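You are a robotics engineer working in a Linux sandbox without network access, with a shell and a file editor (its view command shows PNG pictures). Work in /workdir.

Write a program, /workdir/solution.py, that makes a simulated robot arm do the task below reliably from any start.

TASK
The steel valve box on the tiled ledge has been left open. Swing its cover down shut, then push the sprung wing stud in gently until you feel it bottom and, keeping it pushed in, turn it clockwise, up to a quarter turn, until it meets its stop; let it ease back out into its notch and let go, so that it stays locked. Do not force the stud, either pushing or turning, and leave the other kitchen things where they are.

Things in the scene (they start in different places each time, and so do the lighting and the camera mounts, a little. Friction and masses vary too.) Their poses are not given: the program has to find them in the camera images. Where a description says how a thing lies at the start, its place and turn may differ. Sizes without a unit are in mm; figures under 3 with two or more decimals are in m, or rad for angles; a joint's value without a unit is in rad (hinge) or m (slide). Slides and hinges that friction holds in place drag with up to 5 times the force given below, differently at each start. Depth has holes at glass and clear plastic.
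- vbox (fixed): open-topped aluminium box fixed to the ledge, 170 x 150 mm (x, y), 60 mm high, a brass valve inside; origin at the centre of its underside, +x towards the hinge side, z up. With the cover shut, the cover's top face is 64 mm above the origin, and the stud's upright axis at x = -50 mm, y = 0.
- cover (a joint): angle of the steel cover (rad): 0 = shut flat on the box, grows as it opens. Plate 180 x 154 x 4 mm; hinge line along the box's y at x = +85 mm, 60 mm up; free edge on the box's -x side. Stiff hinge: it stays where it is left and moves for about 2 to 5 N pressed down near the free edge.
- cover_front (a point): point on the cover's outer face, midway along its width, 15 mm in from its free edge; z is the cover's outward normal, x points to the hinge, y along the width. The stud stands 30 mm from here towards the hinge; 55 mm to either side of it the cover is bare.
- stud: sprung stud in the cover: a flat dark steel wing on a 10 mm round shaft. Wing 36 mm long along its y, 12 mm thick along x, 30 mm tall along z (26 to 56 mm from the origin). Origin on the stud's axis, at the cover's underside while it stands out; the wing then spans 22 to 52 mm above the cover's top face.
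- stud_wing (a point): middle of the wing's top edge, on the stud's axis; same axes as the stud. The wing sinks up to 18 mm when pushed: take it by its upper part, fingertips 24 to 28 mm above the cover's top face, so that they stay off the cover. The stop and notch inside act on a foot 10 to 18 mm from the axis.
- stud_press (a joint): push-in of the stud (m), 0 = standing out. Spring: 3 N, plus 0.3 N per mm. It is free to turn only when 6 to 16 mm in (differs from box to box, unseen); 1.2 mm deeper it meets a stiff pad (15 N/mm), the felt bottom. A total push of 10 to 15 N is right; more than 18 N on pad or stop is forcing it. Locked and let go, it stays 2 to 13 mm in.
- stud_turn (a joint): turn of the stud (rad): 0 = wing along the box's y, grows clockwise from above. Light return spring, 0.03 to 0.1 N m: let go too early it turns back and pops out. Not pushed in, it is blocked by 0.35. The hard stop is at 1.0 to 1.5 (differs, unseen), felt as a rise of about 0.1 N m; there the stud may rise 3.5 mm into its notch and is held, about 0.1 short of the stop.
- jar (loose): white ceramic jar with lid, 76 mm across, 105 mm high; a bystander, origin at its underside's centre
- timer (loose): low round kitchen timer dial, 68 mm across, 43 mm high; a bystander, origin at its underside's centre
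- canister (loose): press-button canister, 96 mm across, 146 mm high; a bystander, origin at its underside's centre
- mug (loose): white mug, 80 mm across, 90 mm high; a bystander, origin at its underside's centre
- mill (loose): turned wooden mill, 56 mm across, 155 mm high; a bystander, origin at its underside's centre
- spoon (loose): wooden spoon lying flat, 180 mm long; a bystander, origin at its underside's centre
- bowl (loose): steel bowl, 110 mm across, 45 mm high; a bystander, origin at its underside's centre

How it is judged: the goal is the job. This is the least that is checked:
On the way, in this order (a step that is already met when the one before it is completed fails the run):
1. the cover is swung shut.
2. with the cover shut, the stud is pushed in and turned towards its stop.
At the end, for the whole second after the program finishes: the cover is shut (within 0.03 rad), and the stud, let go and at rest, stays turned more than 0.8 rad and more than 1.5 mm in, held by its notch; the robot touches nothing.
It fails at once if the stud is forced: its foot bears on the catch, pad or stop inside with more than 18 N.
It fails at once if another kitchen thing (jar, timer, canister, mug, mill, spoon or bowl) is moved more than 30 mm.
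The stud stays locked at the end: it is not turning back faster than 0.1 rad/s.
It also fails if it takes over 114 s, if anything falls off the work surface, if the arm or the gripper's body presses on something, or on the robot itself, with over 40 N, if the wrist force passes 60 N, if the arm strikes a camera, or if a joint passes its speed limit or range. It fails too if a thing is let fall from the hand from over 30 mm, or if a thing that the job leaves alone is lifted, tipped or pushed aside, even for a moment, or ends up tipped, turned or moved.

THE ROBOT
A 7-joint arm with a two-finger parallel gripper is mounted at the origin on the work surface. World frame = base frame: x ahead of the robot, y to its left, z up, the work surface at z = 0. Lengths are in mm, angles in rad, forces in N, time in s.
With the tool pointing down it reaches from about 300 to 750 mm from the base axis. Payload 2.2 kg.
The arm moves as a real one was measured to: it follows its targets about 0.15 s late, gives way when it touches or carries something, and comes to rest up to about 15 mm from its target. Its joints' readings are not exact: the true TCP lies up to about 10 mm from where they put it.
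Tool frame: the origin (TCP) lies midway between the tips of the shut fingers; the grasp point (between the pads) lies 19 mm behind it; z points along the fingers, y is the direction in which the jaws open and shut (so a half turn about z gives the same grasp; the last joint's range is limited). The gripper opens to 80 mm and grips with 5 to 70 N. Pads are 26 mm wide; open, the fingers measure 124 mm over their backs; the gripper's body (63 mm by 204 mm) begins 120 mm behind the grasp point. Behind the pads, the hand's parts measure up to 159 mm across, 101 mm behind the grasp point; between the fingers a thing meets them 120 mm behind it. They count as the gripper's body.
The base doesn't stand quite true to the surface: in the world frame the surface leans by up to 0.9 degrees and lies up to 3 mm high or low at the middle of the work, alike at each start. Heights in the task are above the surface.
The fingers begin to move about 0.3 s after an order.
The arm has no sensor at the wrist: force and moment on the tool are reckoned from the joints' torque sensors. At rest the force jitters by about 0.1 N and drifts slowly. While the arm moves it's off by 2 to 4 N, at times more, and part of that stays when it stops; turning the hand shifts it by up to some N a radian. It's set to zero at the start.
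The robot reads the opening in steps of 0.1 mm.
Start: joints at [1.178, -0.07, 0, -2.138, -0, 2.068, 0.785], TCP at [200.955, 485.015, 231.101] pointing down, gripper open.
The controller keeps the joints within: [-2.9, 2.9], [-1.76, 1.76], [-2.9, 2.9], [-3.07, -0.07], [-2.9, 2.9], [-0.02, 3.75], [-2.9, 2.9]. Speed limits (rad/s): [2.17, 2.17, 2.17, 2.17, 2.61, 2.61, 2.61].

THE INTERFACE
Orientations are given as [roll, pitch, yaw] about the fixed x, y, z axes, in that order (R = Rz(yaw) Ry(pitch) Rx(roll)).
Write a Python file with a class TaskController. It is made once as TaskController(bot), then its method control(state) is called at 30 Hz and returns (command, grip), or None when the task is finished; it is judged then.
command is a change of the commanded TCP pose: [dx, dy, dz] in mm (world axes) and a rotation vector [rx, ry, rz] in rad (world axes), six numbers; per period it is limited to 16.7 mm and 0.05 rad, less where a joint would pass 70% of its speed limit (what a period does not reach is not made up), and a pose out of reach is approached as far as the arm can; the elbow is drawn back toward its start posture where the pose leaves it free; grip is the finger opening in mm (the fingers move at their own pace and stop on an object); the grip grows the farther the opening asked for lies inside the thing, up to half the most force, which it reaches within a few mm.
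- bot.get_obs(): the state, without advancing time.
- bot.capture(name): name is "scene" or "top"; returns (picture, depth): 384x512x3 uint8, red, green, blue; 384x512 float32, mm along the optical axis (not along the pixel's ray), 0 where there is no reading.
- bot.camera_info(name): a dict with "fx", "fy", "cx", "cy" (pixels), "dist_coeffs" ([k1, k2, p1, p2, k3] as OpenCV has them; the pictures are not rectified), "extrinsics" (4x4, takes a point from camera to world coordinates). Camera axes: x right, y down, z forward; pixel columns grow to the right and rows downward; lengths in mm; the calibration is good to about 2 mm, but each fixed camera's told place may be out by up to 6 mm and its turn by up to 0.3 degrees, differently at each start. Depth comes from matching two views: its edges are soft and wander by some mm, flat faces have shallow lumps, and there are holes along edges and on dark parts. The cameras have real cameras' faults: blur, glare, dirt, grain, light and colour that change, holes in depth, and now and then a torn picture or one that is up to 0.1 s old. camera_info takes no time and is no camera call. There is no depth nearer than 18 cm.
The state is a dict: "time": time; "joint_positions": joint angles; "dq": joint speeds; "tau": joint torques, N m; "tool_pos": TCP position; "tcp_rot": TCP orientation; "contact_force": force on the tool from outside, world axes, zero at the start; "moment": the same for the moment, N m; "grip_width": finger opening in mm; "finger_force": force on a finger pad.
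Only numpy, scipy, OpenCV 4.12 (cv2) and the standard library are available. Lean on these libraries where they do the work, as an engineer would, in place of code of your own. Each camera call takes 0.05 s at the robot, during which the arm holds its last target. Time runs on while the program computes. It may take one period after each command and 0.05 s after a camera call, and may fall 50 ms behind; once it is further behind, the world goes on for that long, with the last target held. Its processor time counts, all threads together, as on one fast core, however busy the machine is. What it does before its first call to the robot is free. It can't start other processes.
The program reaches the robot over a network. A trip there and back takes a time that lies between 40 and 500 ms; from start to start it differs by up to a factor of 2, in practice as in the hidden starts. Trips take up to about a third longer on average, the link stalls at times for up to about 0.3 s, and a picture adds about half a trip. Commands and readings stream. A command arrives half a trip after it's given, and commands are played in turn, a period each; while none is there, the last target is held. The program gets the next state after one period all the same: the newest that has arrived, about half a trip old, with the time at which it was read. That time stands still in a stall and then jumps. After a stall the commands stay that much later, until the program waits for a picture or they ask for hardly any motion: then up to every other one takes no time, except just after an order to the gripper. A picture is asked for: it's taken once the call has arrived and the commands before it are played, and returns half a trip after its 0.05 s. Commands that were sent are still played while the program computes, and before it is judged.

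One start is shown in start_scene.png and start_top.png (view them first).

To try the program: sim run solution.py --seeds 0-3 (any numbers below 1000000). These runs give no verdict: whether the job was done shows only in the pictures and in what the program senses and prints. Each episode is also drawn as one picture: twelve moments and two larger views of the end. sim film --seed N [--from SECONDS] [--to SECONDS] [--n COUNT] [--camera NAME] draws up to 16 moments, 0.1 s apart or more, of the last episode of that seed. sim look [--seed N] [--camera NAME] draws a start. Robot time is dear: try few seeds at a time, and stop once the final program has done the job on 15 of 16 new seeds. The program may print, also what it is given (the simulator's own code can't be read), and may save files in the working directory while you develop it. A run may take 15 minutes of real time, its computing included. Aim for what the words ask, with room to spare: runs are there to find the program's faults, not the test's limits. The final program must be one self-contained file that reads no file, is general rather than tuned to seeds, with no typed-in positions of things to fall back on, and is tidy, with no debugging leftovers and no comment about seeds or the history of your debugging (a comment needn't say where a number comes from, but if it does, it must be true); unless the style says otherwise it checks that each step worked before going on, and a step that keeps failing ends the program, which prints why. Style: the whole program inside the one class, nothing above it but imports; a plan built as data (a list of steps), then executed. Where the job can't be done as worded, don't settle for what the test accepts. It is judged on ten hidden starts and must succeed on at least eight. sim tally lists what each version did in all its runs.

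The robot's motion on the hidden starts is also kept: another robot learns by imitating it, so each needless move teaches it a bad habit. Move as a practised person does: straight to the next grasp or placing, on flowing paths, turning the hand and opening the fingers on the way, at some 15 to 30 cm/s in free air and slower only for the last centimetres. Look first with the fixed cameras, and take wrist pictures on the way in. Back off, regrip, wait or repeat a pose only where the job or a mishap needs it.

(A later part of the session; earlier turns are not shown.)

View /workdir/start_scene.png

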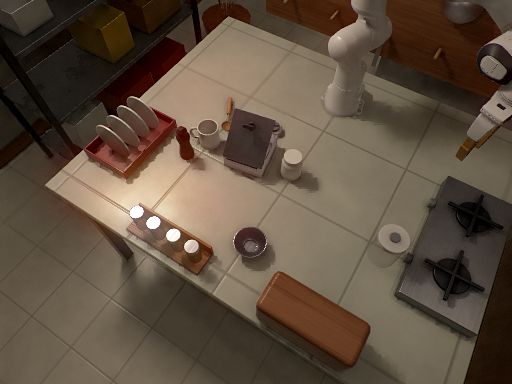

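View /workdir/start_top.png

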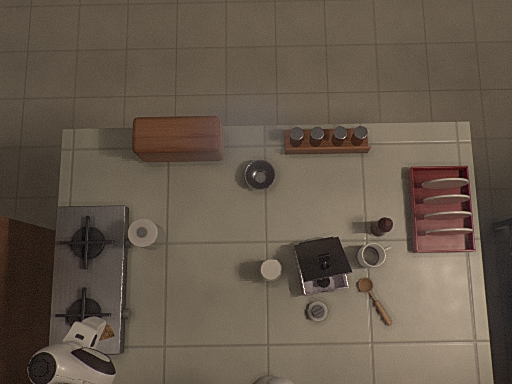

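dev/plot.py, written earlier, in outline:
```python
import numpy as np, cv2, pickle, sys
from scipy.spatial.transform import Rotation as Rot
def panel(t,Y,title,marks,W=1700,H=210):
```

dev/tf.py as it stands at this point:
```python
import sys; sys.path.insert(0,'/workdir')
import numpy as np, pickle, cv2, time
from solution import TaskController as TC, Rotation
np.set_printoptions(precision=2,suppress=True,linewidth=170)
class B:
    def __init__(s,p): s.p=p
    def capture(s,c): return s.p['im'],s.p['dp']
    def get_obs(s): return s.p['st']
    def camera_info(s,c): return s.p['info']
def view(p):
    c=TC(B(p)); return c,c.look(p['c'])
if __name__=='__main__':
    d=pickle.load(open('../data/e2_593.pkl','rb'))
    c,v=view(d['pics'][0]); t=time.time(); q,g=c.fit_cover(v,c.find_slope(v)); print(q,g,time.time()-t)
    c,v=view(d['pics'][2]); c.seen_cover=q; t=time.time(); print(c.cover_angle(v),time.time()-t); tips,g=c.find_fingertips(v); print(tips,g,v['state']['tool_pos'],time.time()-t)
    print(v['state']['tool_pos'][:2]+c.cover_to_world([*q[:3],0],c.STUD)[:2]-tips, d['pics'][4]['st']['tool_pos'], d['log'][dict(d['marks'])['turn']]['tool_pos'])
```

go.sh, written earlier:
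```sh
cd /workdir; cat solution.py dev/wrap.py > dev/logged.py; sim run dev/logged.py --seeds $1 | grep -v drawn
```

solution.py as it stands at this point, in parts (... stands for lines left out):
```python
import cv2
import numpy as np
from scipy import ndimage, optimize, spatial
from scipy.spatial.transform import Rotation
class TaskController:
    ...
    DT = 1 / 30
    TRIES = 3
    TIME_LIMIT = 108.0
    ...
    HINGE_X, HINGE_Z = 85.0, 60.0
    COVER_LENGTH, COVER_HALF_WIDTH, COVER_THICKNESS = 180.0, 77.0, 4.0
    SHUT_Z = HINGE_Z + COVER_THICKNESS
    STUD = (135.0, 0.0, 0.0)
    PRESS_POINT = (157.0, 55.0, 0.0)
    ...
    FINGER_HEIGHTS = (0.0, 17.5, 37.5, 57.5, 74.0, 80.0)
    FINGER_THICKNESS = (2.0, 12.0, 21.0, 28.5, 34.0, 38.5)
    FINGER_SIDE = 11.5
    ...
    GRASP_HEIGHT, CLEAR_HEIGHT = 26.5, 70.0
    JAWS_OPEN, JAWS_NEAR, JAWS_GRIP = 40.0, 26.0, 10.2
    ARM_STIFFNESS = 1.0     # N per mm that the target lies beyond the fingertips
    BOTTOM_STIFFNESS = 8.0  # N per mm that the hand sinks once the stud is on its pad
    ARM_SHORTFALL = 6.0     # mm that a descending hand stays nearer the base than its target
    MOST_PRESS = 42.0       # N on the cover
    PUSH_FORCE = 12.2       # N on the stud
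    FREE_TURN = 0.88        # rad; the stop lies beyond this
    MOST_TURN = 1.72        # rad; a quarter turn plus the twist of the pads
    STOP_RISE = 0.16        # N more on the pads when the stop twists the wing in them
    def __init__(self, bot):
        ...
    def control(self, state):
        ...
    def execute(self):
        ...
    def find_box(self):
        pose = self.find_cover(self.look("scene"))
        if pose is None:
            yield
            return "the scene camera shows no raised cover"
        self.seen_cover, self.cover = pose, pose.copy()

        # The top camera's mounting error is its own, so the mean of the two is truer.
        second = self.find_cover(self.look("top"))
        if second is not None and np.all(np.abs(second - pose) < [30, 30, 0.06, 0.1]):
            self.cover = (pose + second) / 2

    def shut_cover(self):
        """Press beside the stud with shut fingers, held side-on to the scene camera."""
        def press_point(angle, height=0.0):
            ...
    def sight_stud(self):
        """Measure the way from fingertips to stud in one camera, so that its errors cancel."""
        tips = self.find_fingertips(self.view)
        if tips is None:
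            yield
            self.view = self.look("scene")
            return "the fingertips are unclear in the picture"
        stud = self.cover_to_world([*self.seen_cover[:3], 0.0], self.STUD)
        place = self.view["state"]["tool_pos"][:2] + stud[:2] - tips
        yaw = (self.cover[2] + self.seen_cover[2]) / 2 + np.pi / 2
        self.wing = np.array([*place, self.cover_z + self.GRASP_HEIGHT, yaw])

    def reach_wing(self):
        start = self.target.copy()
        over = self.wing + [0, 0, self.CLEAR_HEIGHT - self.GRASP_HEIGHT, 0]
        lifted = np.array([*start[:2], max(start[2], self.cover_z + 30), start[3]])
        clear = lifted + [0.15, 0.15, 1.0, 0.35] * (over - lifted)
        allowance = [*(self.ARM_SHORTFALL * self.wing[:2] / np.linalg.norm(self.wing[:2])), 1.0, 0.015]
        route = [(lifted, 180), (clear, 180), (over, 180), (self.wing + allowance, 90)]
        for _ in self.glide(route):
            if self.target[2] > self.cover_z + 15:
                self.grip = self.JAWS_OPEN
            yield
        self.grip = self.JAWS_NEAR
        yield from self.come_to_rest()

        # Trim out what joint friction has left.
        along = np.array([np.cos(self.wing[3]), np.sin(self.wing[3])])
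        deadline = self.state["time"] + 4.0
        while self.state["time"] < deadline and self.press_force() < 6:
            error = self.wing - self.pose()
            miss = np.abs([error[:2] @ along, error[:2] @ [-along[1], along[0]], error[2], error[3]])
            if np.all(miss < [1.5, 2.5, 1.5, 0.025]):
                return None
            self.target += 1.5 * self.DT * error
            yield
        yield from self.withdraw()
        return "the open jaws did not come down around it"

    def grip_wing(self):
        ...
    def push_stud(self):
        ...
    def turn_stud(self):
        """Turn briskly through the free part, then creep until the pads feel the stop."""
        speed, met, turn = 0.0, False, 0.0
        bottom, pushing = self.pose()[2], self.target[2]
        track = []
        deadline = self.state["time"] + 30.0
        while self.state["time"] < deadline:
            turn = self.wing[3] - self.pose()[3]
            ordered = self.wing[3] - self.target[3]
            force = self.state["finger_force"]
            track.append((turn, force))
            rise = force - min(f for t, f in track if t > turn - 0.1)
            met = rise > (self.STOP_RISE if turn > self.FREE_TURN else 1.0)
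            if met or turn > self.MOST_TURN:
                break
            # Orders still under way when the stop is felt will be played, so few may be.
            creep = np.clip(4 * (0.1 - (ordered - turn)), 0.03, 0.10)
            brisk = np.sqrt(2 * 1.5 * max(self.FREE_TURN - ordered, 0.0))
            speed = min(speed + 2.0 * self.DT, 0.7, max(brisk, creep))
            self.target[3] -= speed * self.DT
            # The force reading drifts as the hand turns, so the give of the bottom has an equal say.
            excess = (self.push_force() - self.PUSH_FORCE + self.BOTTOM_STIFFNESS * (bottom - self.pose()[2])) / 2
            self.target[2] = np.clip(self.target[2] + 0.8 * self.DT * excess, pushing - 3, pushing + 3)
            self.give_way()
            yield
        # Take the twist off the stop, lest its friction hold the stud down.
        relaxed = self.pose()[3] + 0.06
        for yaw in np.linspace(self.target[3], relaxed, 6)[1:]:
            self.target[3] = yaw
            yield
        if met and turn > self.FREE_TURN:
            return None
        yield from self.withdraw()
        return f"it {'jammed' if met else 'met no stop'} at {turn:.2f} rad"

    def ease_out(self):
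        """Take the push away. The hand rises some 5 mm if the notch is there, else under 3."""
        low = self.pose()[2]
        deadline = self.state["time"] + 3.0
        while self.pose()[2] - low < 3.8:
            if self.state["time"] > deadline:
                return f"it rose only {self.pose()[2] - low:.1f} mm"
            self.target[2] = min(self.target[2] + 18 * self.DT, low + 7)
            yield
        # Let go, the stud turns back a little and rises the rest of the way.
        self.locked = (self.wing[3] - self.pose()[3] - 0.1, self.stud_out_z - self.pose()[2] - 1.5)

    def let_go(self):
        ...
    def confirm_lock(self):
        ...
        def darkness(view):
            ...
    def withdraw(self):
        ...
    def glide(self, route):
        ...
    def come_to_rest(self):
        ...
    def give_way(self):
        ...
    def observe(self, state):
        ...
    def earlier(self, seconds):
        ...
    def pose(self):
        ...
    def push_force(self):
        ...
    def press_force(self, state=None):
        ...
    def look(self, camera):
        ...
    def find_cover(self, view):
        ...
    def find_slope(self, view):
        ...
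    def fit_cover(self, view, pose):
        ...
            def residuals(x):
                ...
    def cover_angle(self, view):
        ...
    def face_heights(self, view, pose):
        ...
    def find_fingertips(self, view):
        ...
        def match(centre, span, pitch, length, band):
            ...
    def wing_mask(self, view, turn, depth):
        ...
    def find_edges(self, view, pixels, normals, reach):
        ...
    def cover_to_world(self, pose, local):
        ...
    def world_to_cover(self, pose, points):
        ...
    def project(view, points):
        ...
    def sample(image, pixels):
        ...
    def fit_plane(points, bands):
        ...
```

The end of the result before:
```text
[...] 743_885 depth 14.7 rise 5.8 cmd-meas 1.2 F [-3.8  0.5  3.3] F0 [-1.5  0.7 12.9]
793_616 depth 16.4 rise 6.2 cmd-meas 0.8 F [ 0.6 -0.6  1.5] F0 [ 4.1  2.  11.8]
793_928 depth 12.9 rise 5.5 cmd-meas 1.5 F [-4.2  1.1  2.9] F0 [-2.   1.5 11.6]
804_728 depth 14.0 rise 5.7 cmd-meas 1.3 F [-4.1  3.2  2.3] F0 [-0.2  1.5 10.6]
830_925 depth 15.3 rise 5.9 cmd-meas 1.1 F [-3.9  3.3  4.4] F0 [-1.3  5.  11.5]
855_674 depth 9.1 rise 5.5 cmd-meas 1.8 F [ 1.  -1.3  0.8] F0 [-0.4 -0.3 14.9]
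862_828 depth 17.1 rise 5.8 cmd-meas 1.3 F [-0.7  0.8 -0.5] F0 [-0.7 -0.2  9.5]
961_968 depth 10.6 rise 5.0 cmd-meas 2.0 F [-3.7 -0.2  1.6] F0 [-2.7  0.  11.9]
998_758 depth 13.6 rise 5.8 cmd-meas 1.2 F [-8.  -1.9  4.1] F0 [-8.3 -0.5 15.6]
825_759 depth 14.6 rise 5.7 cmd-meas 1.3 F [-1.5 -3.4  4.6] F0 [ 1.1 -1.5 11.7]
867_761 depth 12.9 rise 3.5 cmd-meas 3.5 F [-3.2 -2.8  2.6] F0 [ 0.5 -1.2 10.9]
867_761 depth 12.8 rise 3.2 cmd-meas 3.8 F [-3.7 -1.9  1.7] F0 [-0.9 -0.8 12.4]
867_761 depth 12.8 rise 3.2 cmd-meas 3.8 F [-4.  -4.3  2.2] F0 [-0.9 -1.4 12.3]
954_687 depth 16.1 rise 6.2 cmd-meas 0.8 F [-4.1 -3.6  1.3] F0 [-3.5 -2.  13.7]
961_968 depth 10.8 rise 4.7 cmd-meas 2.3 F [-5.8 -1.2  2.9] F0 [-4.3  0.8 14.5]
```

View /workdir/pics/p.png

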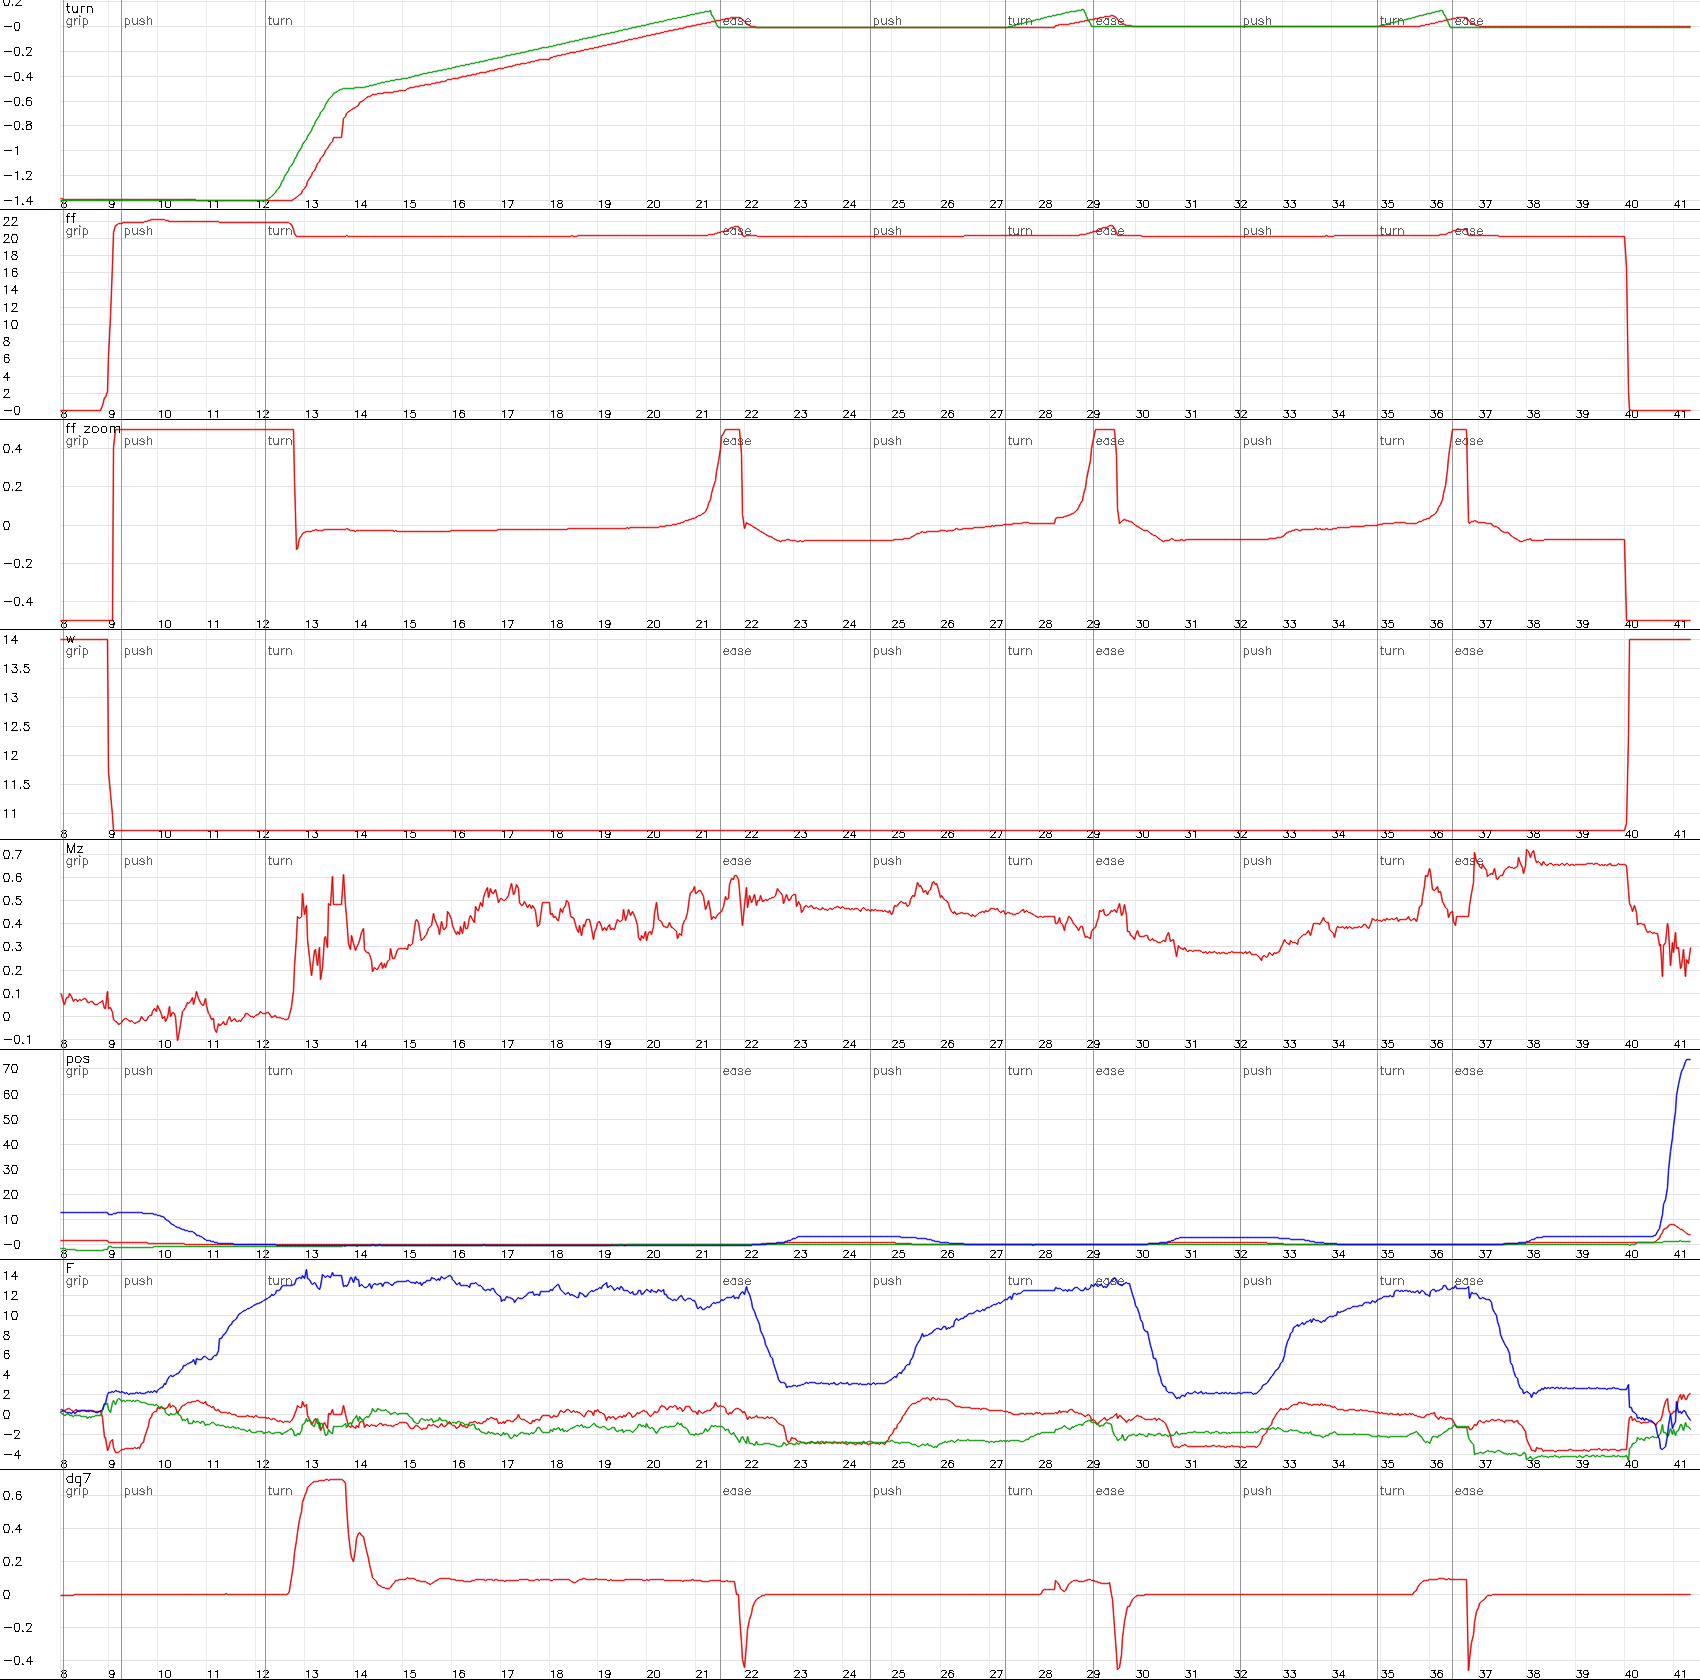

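```bash
cd /workdir/dev; cat > lagfit.py <<'E'
from plot import *
import glob
from scipy import signal, optimize
rows=[]
for fn in sorted(glob.glob('../data/r_*'))+sorted(glob.glob('../data/old/r_*'))[:12]:
    d,A=load(fn); ms=d['marks']; it=[i for n,i in ms if n=='turn'][0]; ie=[i for n,i in ms if n=='ease'][0]
    ff=A['finger_force']; T=A['time']; y=A['tcp_rot'][:,2]; cy=A['CR'].as_euler('xyz')[:,2]; t=A['t']
    j=max(range(ie-10,ie+25),key=lambda i:ff[i]); k=np.arange(j-90,j-1); f=k[:50]
    # time at which the reversal starts at the robot <-> tick at which it was sent
    off=T[j]-(ie-5)/30
    tau=.11; a=np.exp(-1/30/tau); cf=signal.lfilter([1-a],[1,-a],cy-cy[it])+cy[it]
    r=y-np.interp(T-off,t,cf); r=20*(r-np.polyval(np.polyfit(T[f],r[f],0),T))
    rows.append(np.hstack([panel(t[k],r[k],fn[-11:-4]+' torque',[],480,200),panel(t[k],ff[k],'ff',[],380,200)]))
    if '867' in fn:
        ig=dict(ms)['grip']; print('yaw err at grip',y[ig+30]-d['wing'][3])
        p=d['pics'][-1]; from tf import view; c,v=view(p); u=c.project(v,c.cover_to_world([*d['seen'][:3],0],c.STUD)).astype(int)-30
        cv2.imwrite('../pics/a.png',np.hstack([cv2.resize(q['im'][u[1]:u[1]+60,u[0]:u[0]+60,::-1],None,fx=8,fy=8,interpolation=cv2.INTER_CUBIC) for q in(d['pics'][2],p)]))
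cv2.imwrite('../pics/p.png',np.vstack([np.hstack(rows[i:i+2]) for i in range(0,16,2)]))
E
python3 lagfit.py
```

View /workdir/pics/p.png

View /workdir/pics/a.png

```text
yaw err at grip 0.0035390693376284865
```

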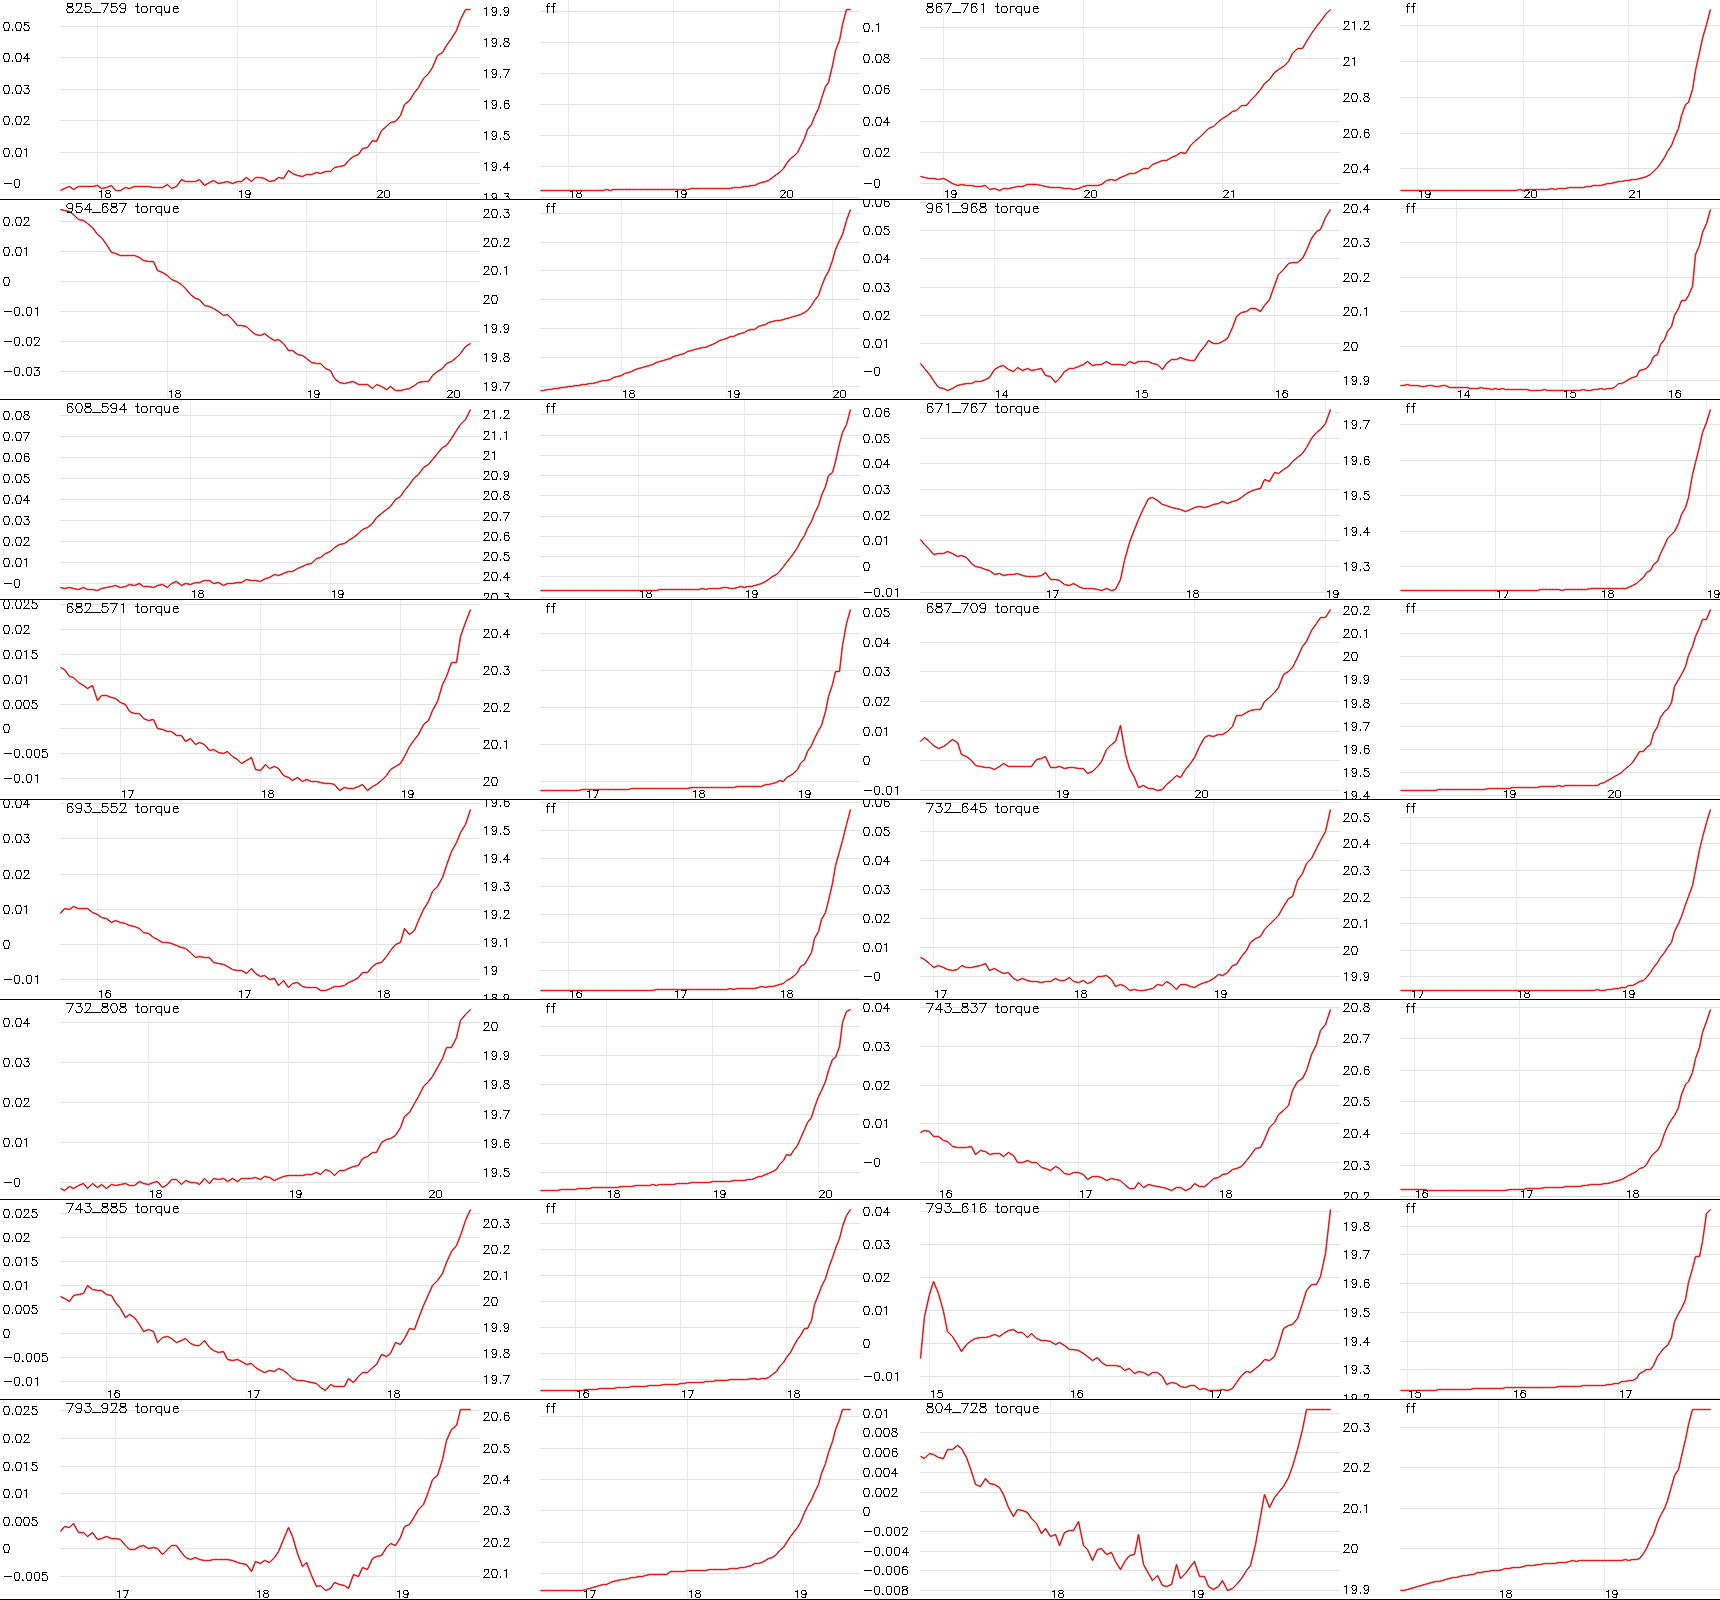

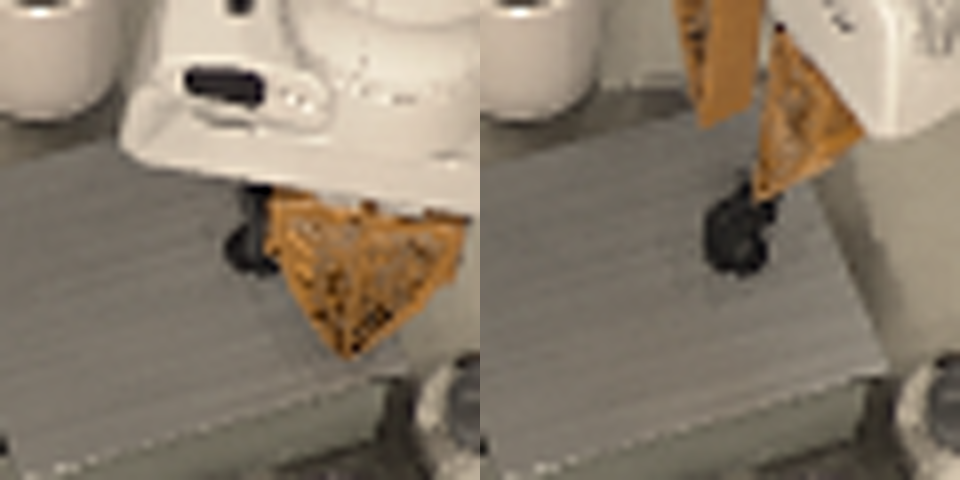

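```bash
cd /workdir/dev; cat > yw.py <<'E'
from plot import *
from tf import view
import glob
for fn in sorted(glob.glob('../data/r_*'))+sorted(glob.glob('../data/old/r_*')):
    d,A=load(fn); M=dict(d['marks'][::-1]); ff=A['finger_force']; y=A['tcp_rot'][:,2]; it=M['turn']; P=A['tool_pos']
    i=it+np.argmax(y[it:]<y[it]-.15); ys=[]
    for p in(d['pics'][0],d['pics'][1],d['pics'][2],d['pics'][-1]):
        c,v=view(p)
        ys.append(c.find_cover(v)[2] if p['i']==0 else c.fit_cover(v,np.r_[d['seen'][:3],0])[0][2])
    al=np.array([np.cos(y[it]),np.sin(y[it])]); dg=(P[it]-d['wing'][:3])[:2]
    print(fn[-11:-4],'yaw %5.2f drop %5.2f ff %.1f'%(ys[0],ff[it]-ff[i],ff[i]),'hand - est:',(y[it]-np.pi/2-np.array(ys)).round(3),'drag %.1f %.1f'%(dg@[al[1],-al[0]],dg@al),'tilt',(A['R'][it].as_matrix()[:2,2]*100).round(1))
E
python3 yw.py; python3 plot.py ../data/r_867_761.pkl 3 14
```

View /workdir/pics/p.png

```text
825_759 yaw -0.09 drop -0.02 ff 19.3 hand - est: [ 0.01 -0.01  0.01  0.01] drag 1.2 -1.7 tilt [-1.  -1.1]
867_761 yaw -0.71 drop  1.59 ff 20.3 hand - est: [ 0.    0.03 -0.    0.01] drag -1.0 1.1 tilt [-0.9  0.4]
954_687 yaw  0.77 drop -0.03 ff 19.6 hand - est: [-0.01  0.01  0.01  0.01] drag -3.6 -0.2 tilt [-1.3  0.5]
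961_968 yaw -0.51 drop -0.04 ff 19.8 hand - est: [ 0.01 -0.    0.02  0.01] drag 3.2 -1.3 tilt [-1.2 -0.9]
608_594 yaw -0.61 drop -0.03 ff 20.3 hand - est: [ 0.   -0.    0.01  0.02] drag 0.5 1.6 tilt [-0.9 -0.4]
671_767 yaw -0.39 drop  0.09 ff 19.3 hand - est: [ 0.01  0.02 -0.02 -0.  ] drag -4.8 1.2 tilt [-1.6  0.8]
682_571 yaw -0.54 drop  0.01 ff 20.0 hand - est: [0.01 0.   0.   0.01] drag 2.5 0.8 tilt [-0.8  0.3]
687_709 yaw -0.05 drop -0.02 ff 19.4 hand - est: [ 0.01 -0.    0.    0.01] drag -2.5 0.5 tilt [-1.2  0.3]
693_552 yaw  0.09 drop  0.30 ff 18.9 hand - est: [0.   0.02 0.01 0.01] drag 2.4 -0.0 tilt [-0.9  0.2]
732_645 yaw -0.13 drop -0.01 ff 19.8 hand - est: [ 0.   -0.   -0.01 -0.01] drag -0.4 2.5 tilt [-1.   0.2]
732_808 yaw -0.41 drop -0.06 ff 19.3 hand - est: [ 0.01 -0.01 -0.02 -0.01] drag 2.1 0.2 tilt [-1.1 -0.4]
743_837 yaw -0.35 drop -0.02 ff 20.2 hand - est: [ 0.   -0.01  0.01 -0.01] drag -2.1 0.2 tilt [-1.   0.4]
743_885 yaw  0.07 drop -0.04 ff 19.5 hand - est: [ 0.01 -0.01  0.01  0.01] drag 0.9 -0.5 tilt [-1.   0.2]
793_616 yaw  0.33 drop -0.03 ff 19.2 hand - est: [-0.   -0.    0.01 -0.  ] drag -2.7 1.5 tilt [-1.1  0.2]
793_928 yaw -0.37 drop -0.08 ff 19.8 hand - est: [-0.    0.   -0.05 -0.  ] drag -0.4 0.1 tilt [-1.   0.3]
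804_728 yaw -0.35 drop  0.01 ff 19.8 hand - est: [ 0.    0.01 -0.01 -0.  ] drag 0.7 2.6 tilt [-1.   0.7]
830_925 yaw -0.08 drop -0.02 ff 19.5 hand - est: [ 0.   -0.   -0.03 -0.02] drag -2.4 2.1 tilt [-1.1  0.2]
855_674 yaw  0.15 drop -0.22 ff 19.2 hand - est: [-0.01 -0.   -0.04 -0.03] drag -4.8 0.5 tilt [-2.  -0.1]
862_828 yaw -0.26 drop  0.05 ff 19.4 hand - est: [ 0.    0.01  0.01 -0.  ] drag -1.0 1.2 tilt [-1.   0.6]
961_968 yaw -0.51 drop -0.04 ff 19.2 hand - est: [ 0.   -0.01  0.01 -0.01] drag 5.8 2.3 tilt [-0.7 -0.1]
998_758 yaw  0.58 drop -0.03 ff 19.5 hand - est: [-0.    0.01  0.02  0.01] drag -3.0 -1.0 tilt [-1.  -1.1]
```

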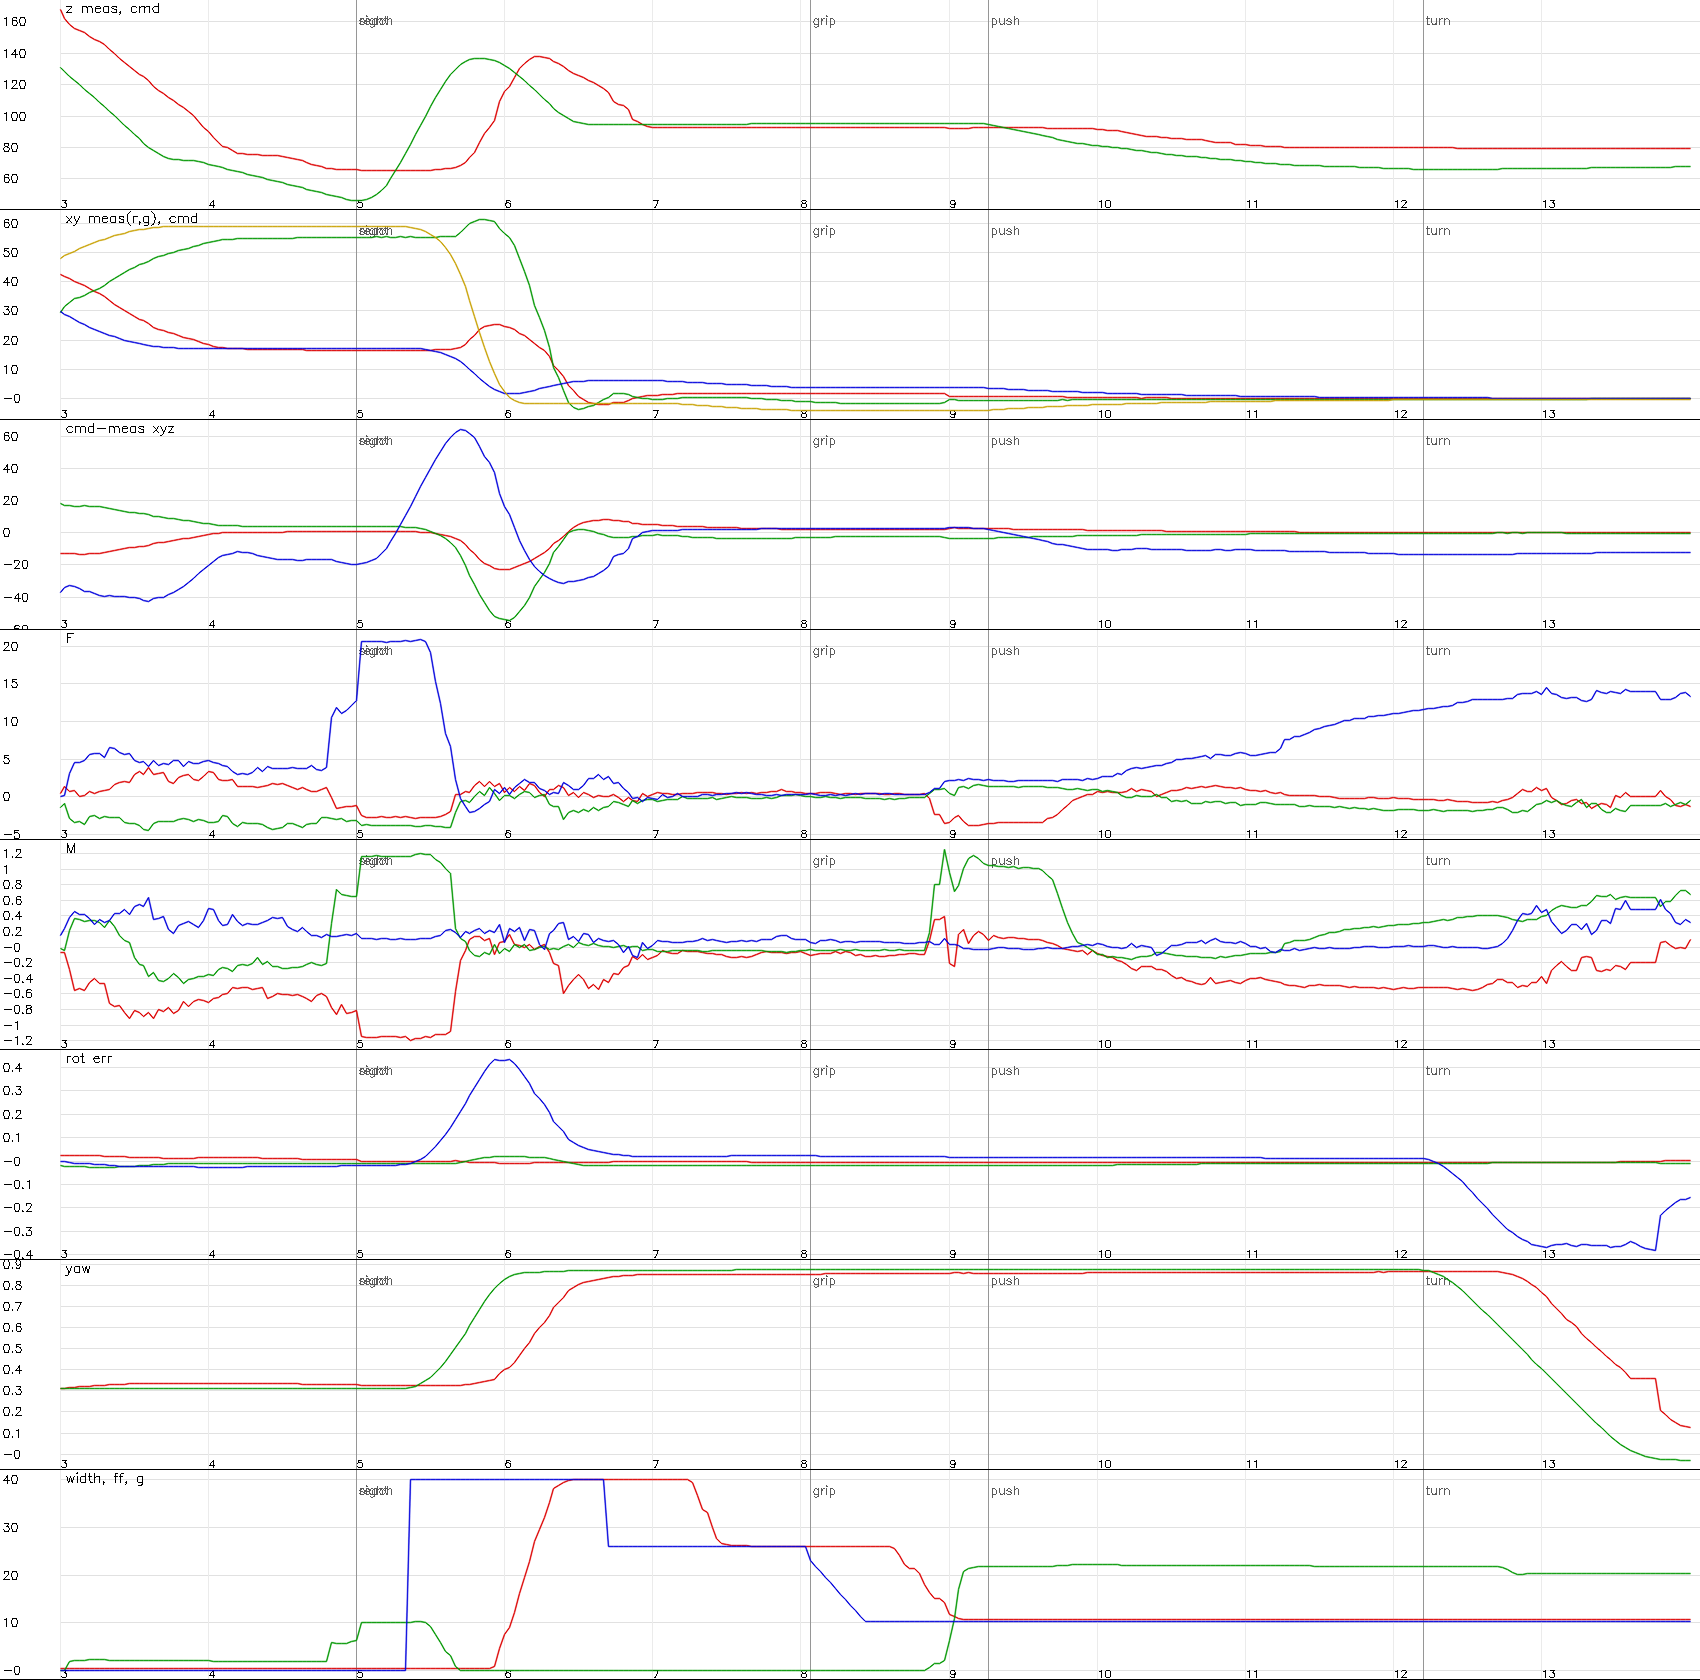

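```bash
cd /workdir; python3 - <<'E'
s=open('solution.py').read()
def rep(a,b):
    global s
    assert s.count(a)==1,a
    s=s.replace(a,b)
rep('''        yaw = (self.cover[2] + self.seen_cover[2]) / 2 + np.pi / 2
''','''        # Err a little clockwise: that way the wing yields to the jaws, the other way it cannot.
        yaw = self.cover[2] + np.pi / 2 - 0.02
''')
rep('''            self.cover = (pose + second) / 2
''','''            self.cover = pose + [0.5, 0.5, 0.7, 0.5] * (second - pose)
''')
rep("        # The top camera's mounting error is its own, so the mean of the two is truer.\n","        # The top camera's mounting error is its own, so a mean is truer; it sees the yaw better.\n")
rep('np.all(miss < [1.5, 2.5, 1.5, 0.025])','np.all(miss < [1.5, 2.5, 1.5, 0.02])')
rep('''        low = self.pose()[2]
        deadline = self.state["time"] + 3.0
        while self.pose()[2] - low < 3.8:
            if self.state["time"] > deadline:
                return f"it rose only {self.pose()[2] - low:.1f} mm"
            self.target[2] = min(self.target[2] + 18 * self.DT, low + 7)
            yield
''','''        low, yaw, start = self.pose()[2], self.target[3], self.state["time"]
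        while self.pose()[2] - low < 3.8:
            elapsed = self.state["time"] - start
            if elapsed > 4.0:
                return f"it rose only {self.pose()[2] - low:.1f} mm"
            self.target[2] = min(self.target[2] + 18 * self.DT, low + 8.5)
            if elapsed > 1.9:  # it may still be rubbing on the stop
                self.target[3] = min(self.target[3] + 0.08 * self.DT, yaw + 0.06)
            yield
''')
rep('''        relaxed = self.pose()[3] + 0.06
''','''        relaxed = self.pose()[3] + 0.07
''')
open('solution.py','w').write(s)
E
cd dev; mv ../data/r_* ../data/old/; sh go.sh 112,1,3,129 ; python3 rep.py ../data/r_*; python3 yw.py | head -4; python3 lagfit.py
```

View /workdir/pics/p.png

```text
seed 112: ran (28.1 s, 0.05 s of it while the program computed)
  peaks (forces smoothed over 0.04 s; joint_speed as a share of its limit): {'wrist_N': 21.39, 'joint_speed': 0.48}
  printed:
    The cover is shut and the stud is locked.
    LOG 867_761 cover [ 5.8068e+02 -1.2560e+01 -7.3000e-01  5.0000e-02] [('find', 0.0), ('shut', 0.0), ('sight', 5.0), ('reach', 5.0), ('grip', 8.1), ('push', 9.3), ('turn', 12.4), ('ease', 21.2), ('let', 22.8), ('confirm', 24.8)]
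seed 1: ran (24.59 s, 0.15 s of it while the program computed)
  peaks (forces smoothed over 0.04 s; joint_speed as a share of its limit): {'wrist_N': 21.13, 'joint_speed': 0.57}
  printed:
    The cover is shut and the stud is locked.
    LOG 693_552 cover [5.9340e+02 1.6873e+02 7.0000e-02 5.0000e-02] [('find', 0.0), ('shut', 0.0), ('sight', 4.2), ('reach', 4.2), ('grip', 7.6), ('push', 8.9), ('turn', 11.2), ('ease', 17.7), ('let', 19.2), ('confirm', 21.2)]
seed 3: ran (24.68 s, 0.1 s of it while the program computed)
  peaks (forces smoothed over 0.04 s; joint_speed as a share of its limit): {'wrist_N': 23.25, 'joint_speed': 0.57}
  printed:
    The cover is shut and the stud is locked.
    LOG 855_674 cover [ 5.491e+02 -8.911e+01  1.500e-01  5.000e-02] [('find', 0.0), ('shut', 0.0), ('sight', 4.7), ('reach', 4.7), ('grip', 7.3), ('push', 8.5), ('turn', 11.2), ('ease', 17.7), ('let', 19.2), ('confirm', 21.2)]
seed 129: ran (25.59 s, 0.06 s of it while the program computed)
  peaks (forces smoothed over 0.04 s; joint_speed as a share of its limit): {'wrist_N': 21.3, 'joint_speed': 0.54}
  printed:
    The cover is shut and the stud is locked.
    LOG 954_687 cover [6.3377e+02 5.2930e+01 7.6000e-01 5.0000e-02] [('find', 0.0), ('shut', 0.0), ('sight', 4.9), ('reach', 4.9), ('grip', 9.0), ('push', 10.2), ('turn', 13.7), ('ease', 18.8), ('let', 20.2), ('confirm', 22.4)]
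4 run
693_552  a0.05 yaw 0.07 drag 3.6 zc67.8 press(166, 60) sup1.00 off( -8.2,  2.0) gripdrag( 1.1, 0.3) orb1.0 ff18.9 in 8.9 push11.1/13.6 turn1.28 rise0.69 up5.6 T22.4
855_674  a0.05 yaw 0.15 drag 3.8 zc68.4 press(164, 55) sup1.00 off( -7.0,  1.8) gripdrag( 1.4,-1.0) orb0.8 ff19.1 in11.4 push11.2/11.5 turn1.21 rise0.68 up5.9 T22.4
867_761  a0.05 yaw-0.73 drag 4.0 zc67.0 press(159, 54) sup1.00 off( -1.8, -0.8) gripdrag(-0.9, 1.2) orb0.1 ff20.5 in12.9 push11.4/11.3 turn1.41 rise0.85 up6.1 T26.0
954_687  a0.05 yaw 0.76 drag 3.9 zc67.3 press(161, 64) sup1.00 off( -2.0, -1.2) gripdrag(-3.8, 0.0) orb0.2 ff19.2 in15.8 push11.1/14.0 turn1.13 rise0.29 up4.4 T23.5
693_552 yaw  0.09 drop -0.25 ff 19.3 hand - est: [-0.04 -0.01 -0.04 -0.03] drag 1.1 0.3 tilt [-1.3 -0. ]
855_674 yaw  0.15 drop -0.07 ff 19.3 hand - est: [-0.02 -0.01 -0.05 -0.08] drag 1.4 -1.0 tilt [-1.2 -0.3]
867_761 yaw -0.71 drop -0.03 ff 20.5 hand - est: [-0.03 -0.   -0.04 -0.03] drag -0.9 1.2 tilt [-0.9  0.4]
954_687 yaw  0.77 drop -0.08 ff 19.5 hand - est: [-0.03 -0.01 -0.02 -0.02] drag -3.8 0.1 tilt [-1.3  0.5]
yaw err at grip 0.003960200798531099
```

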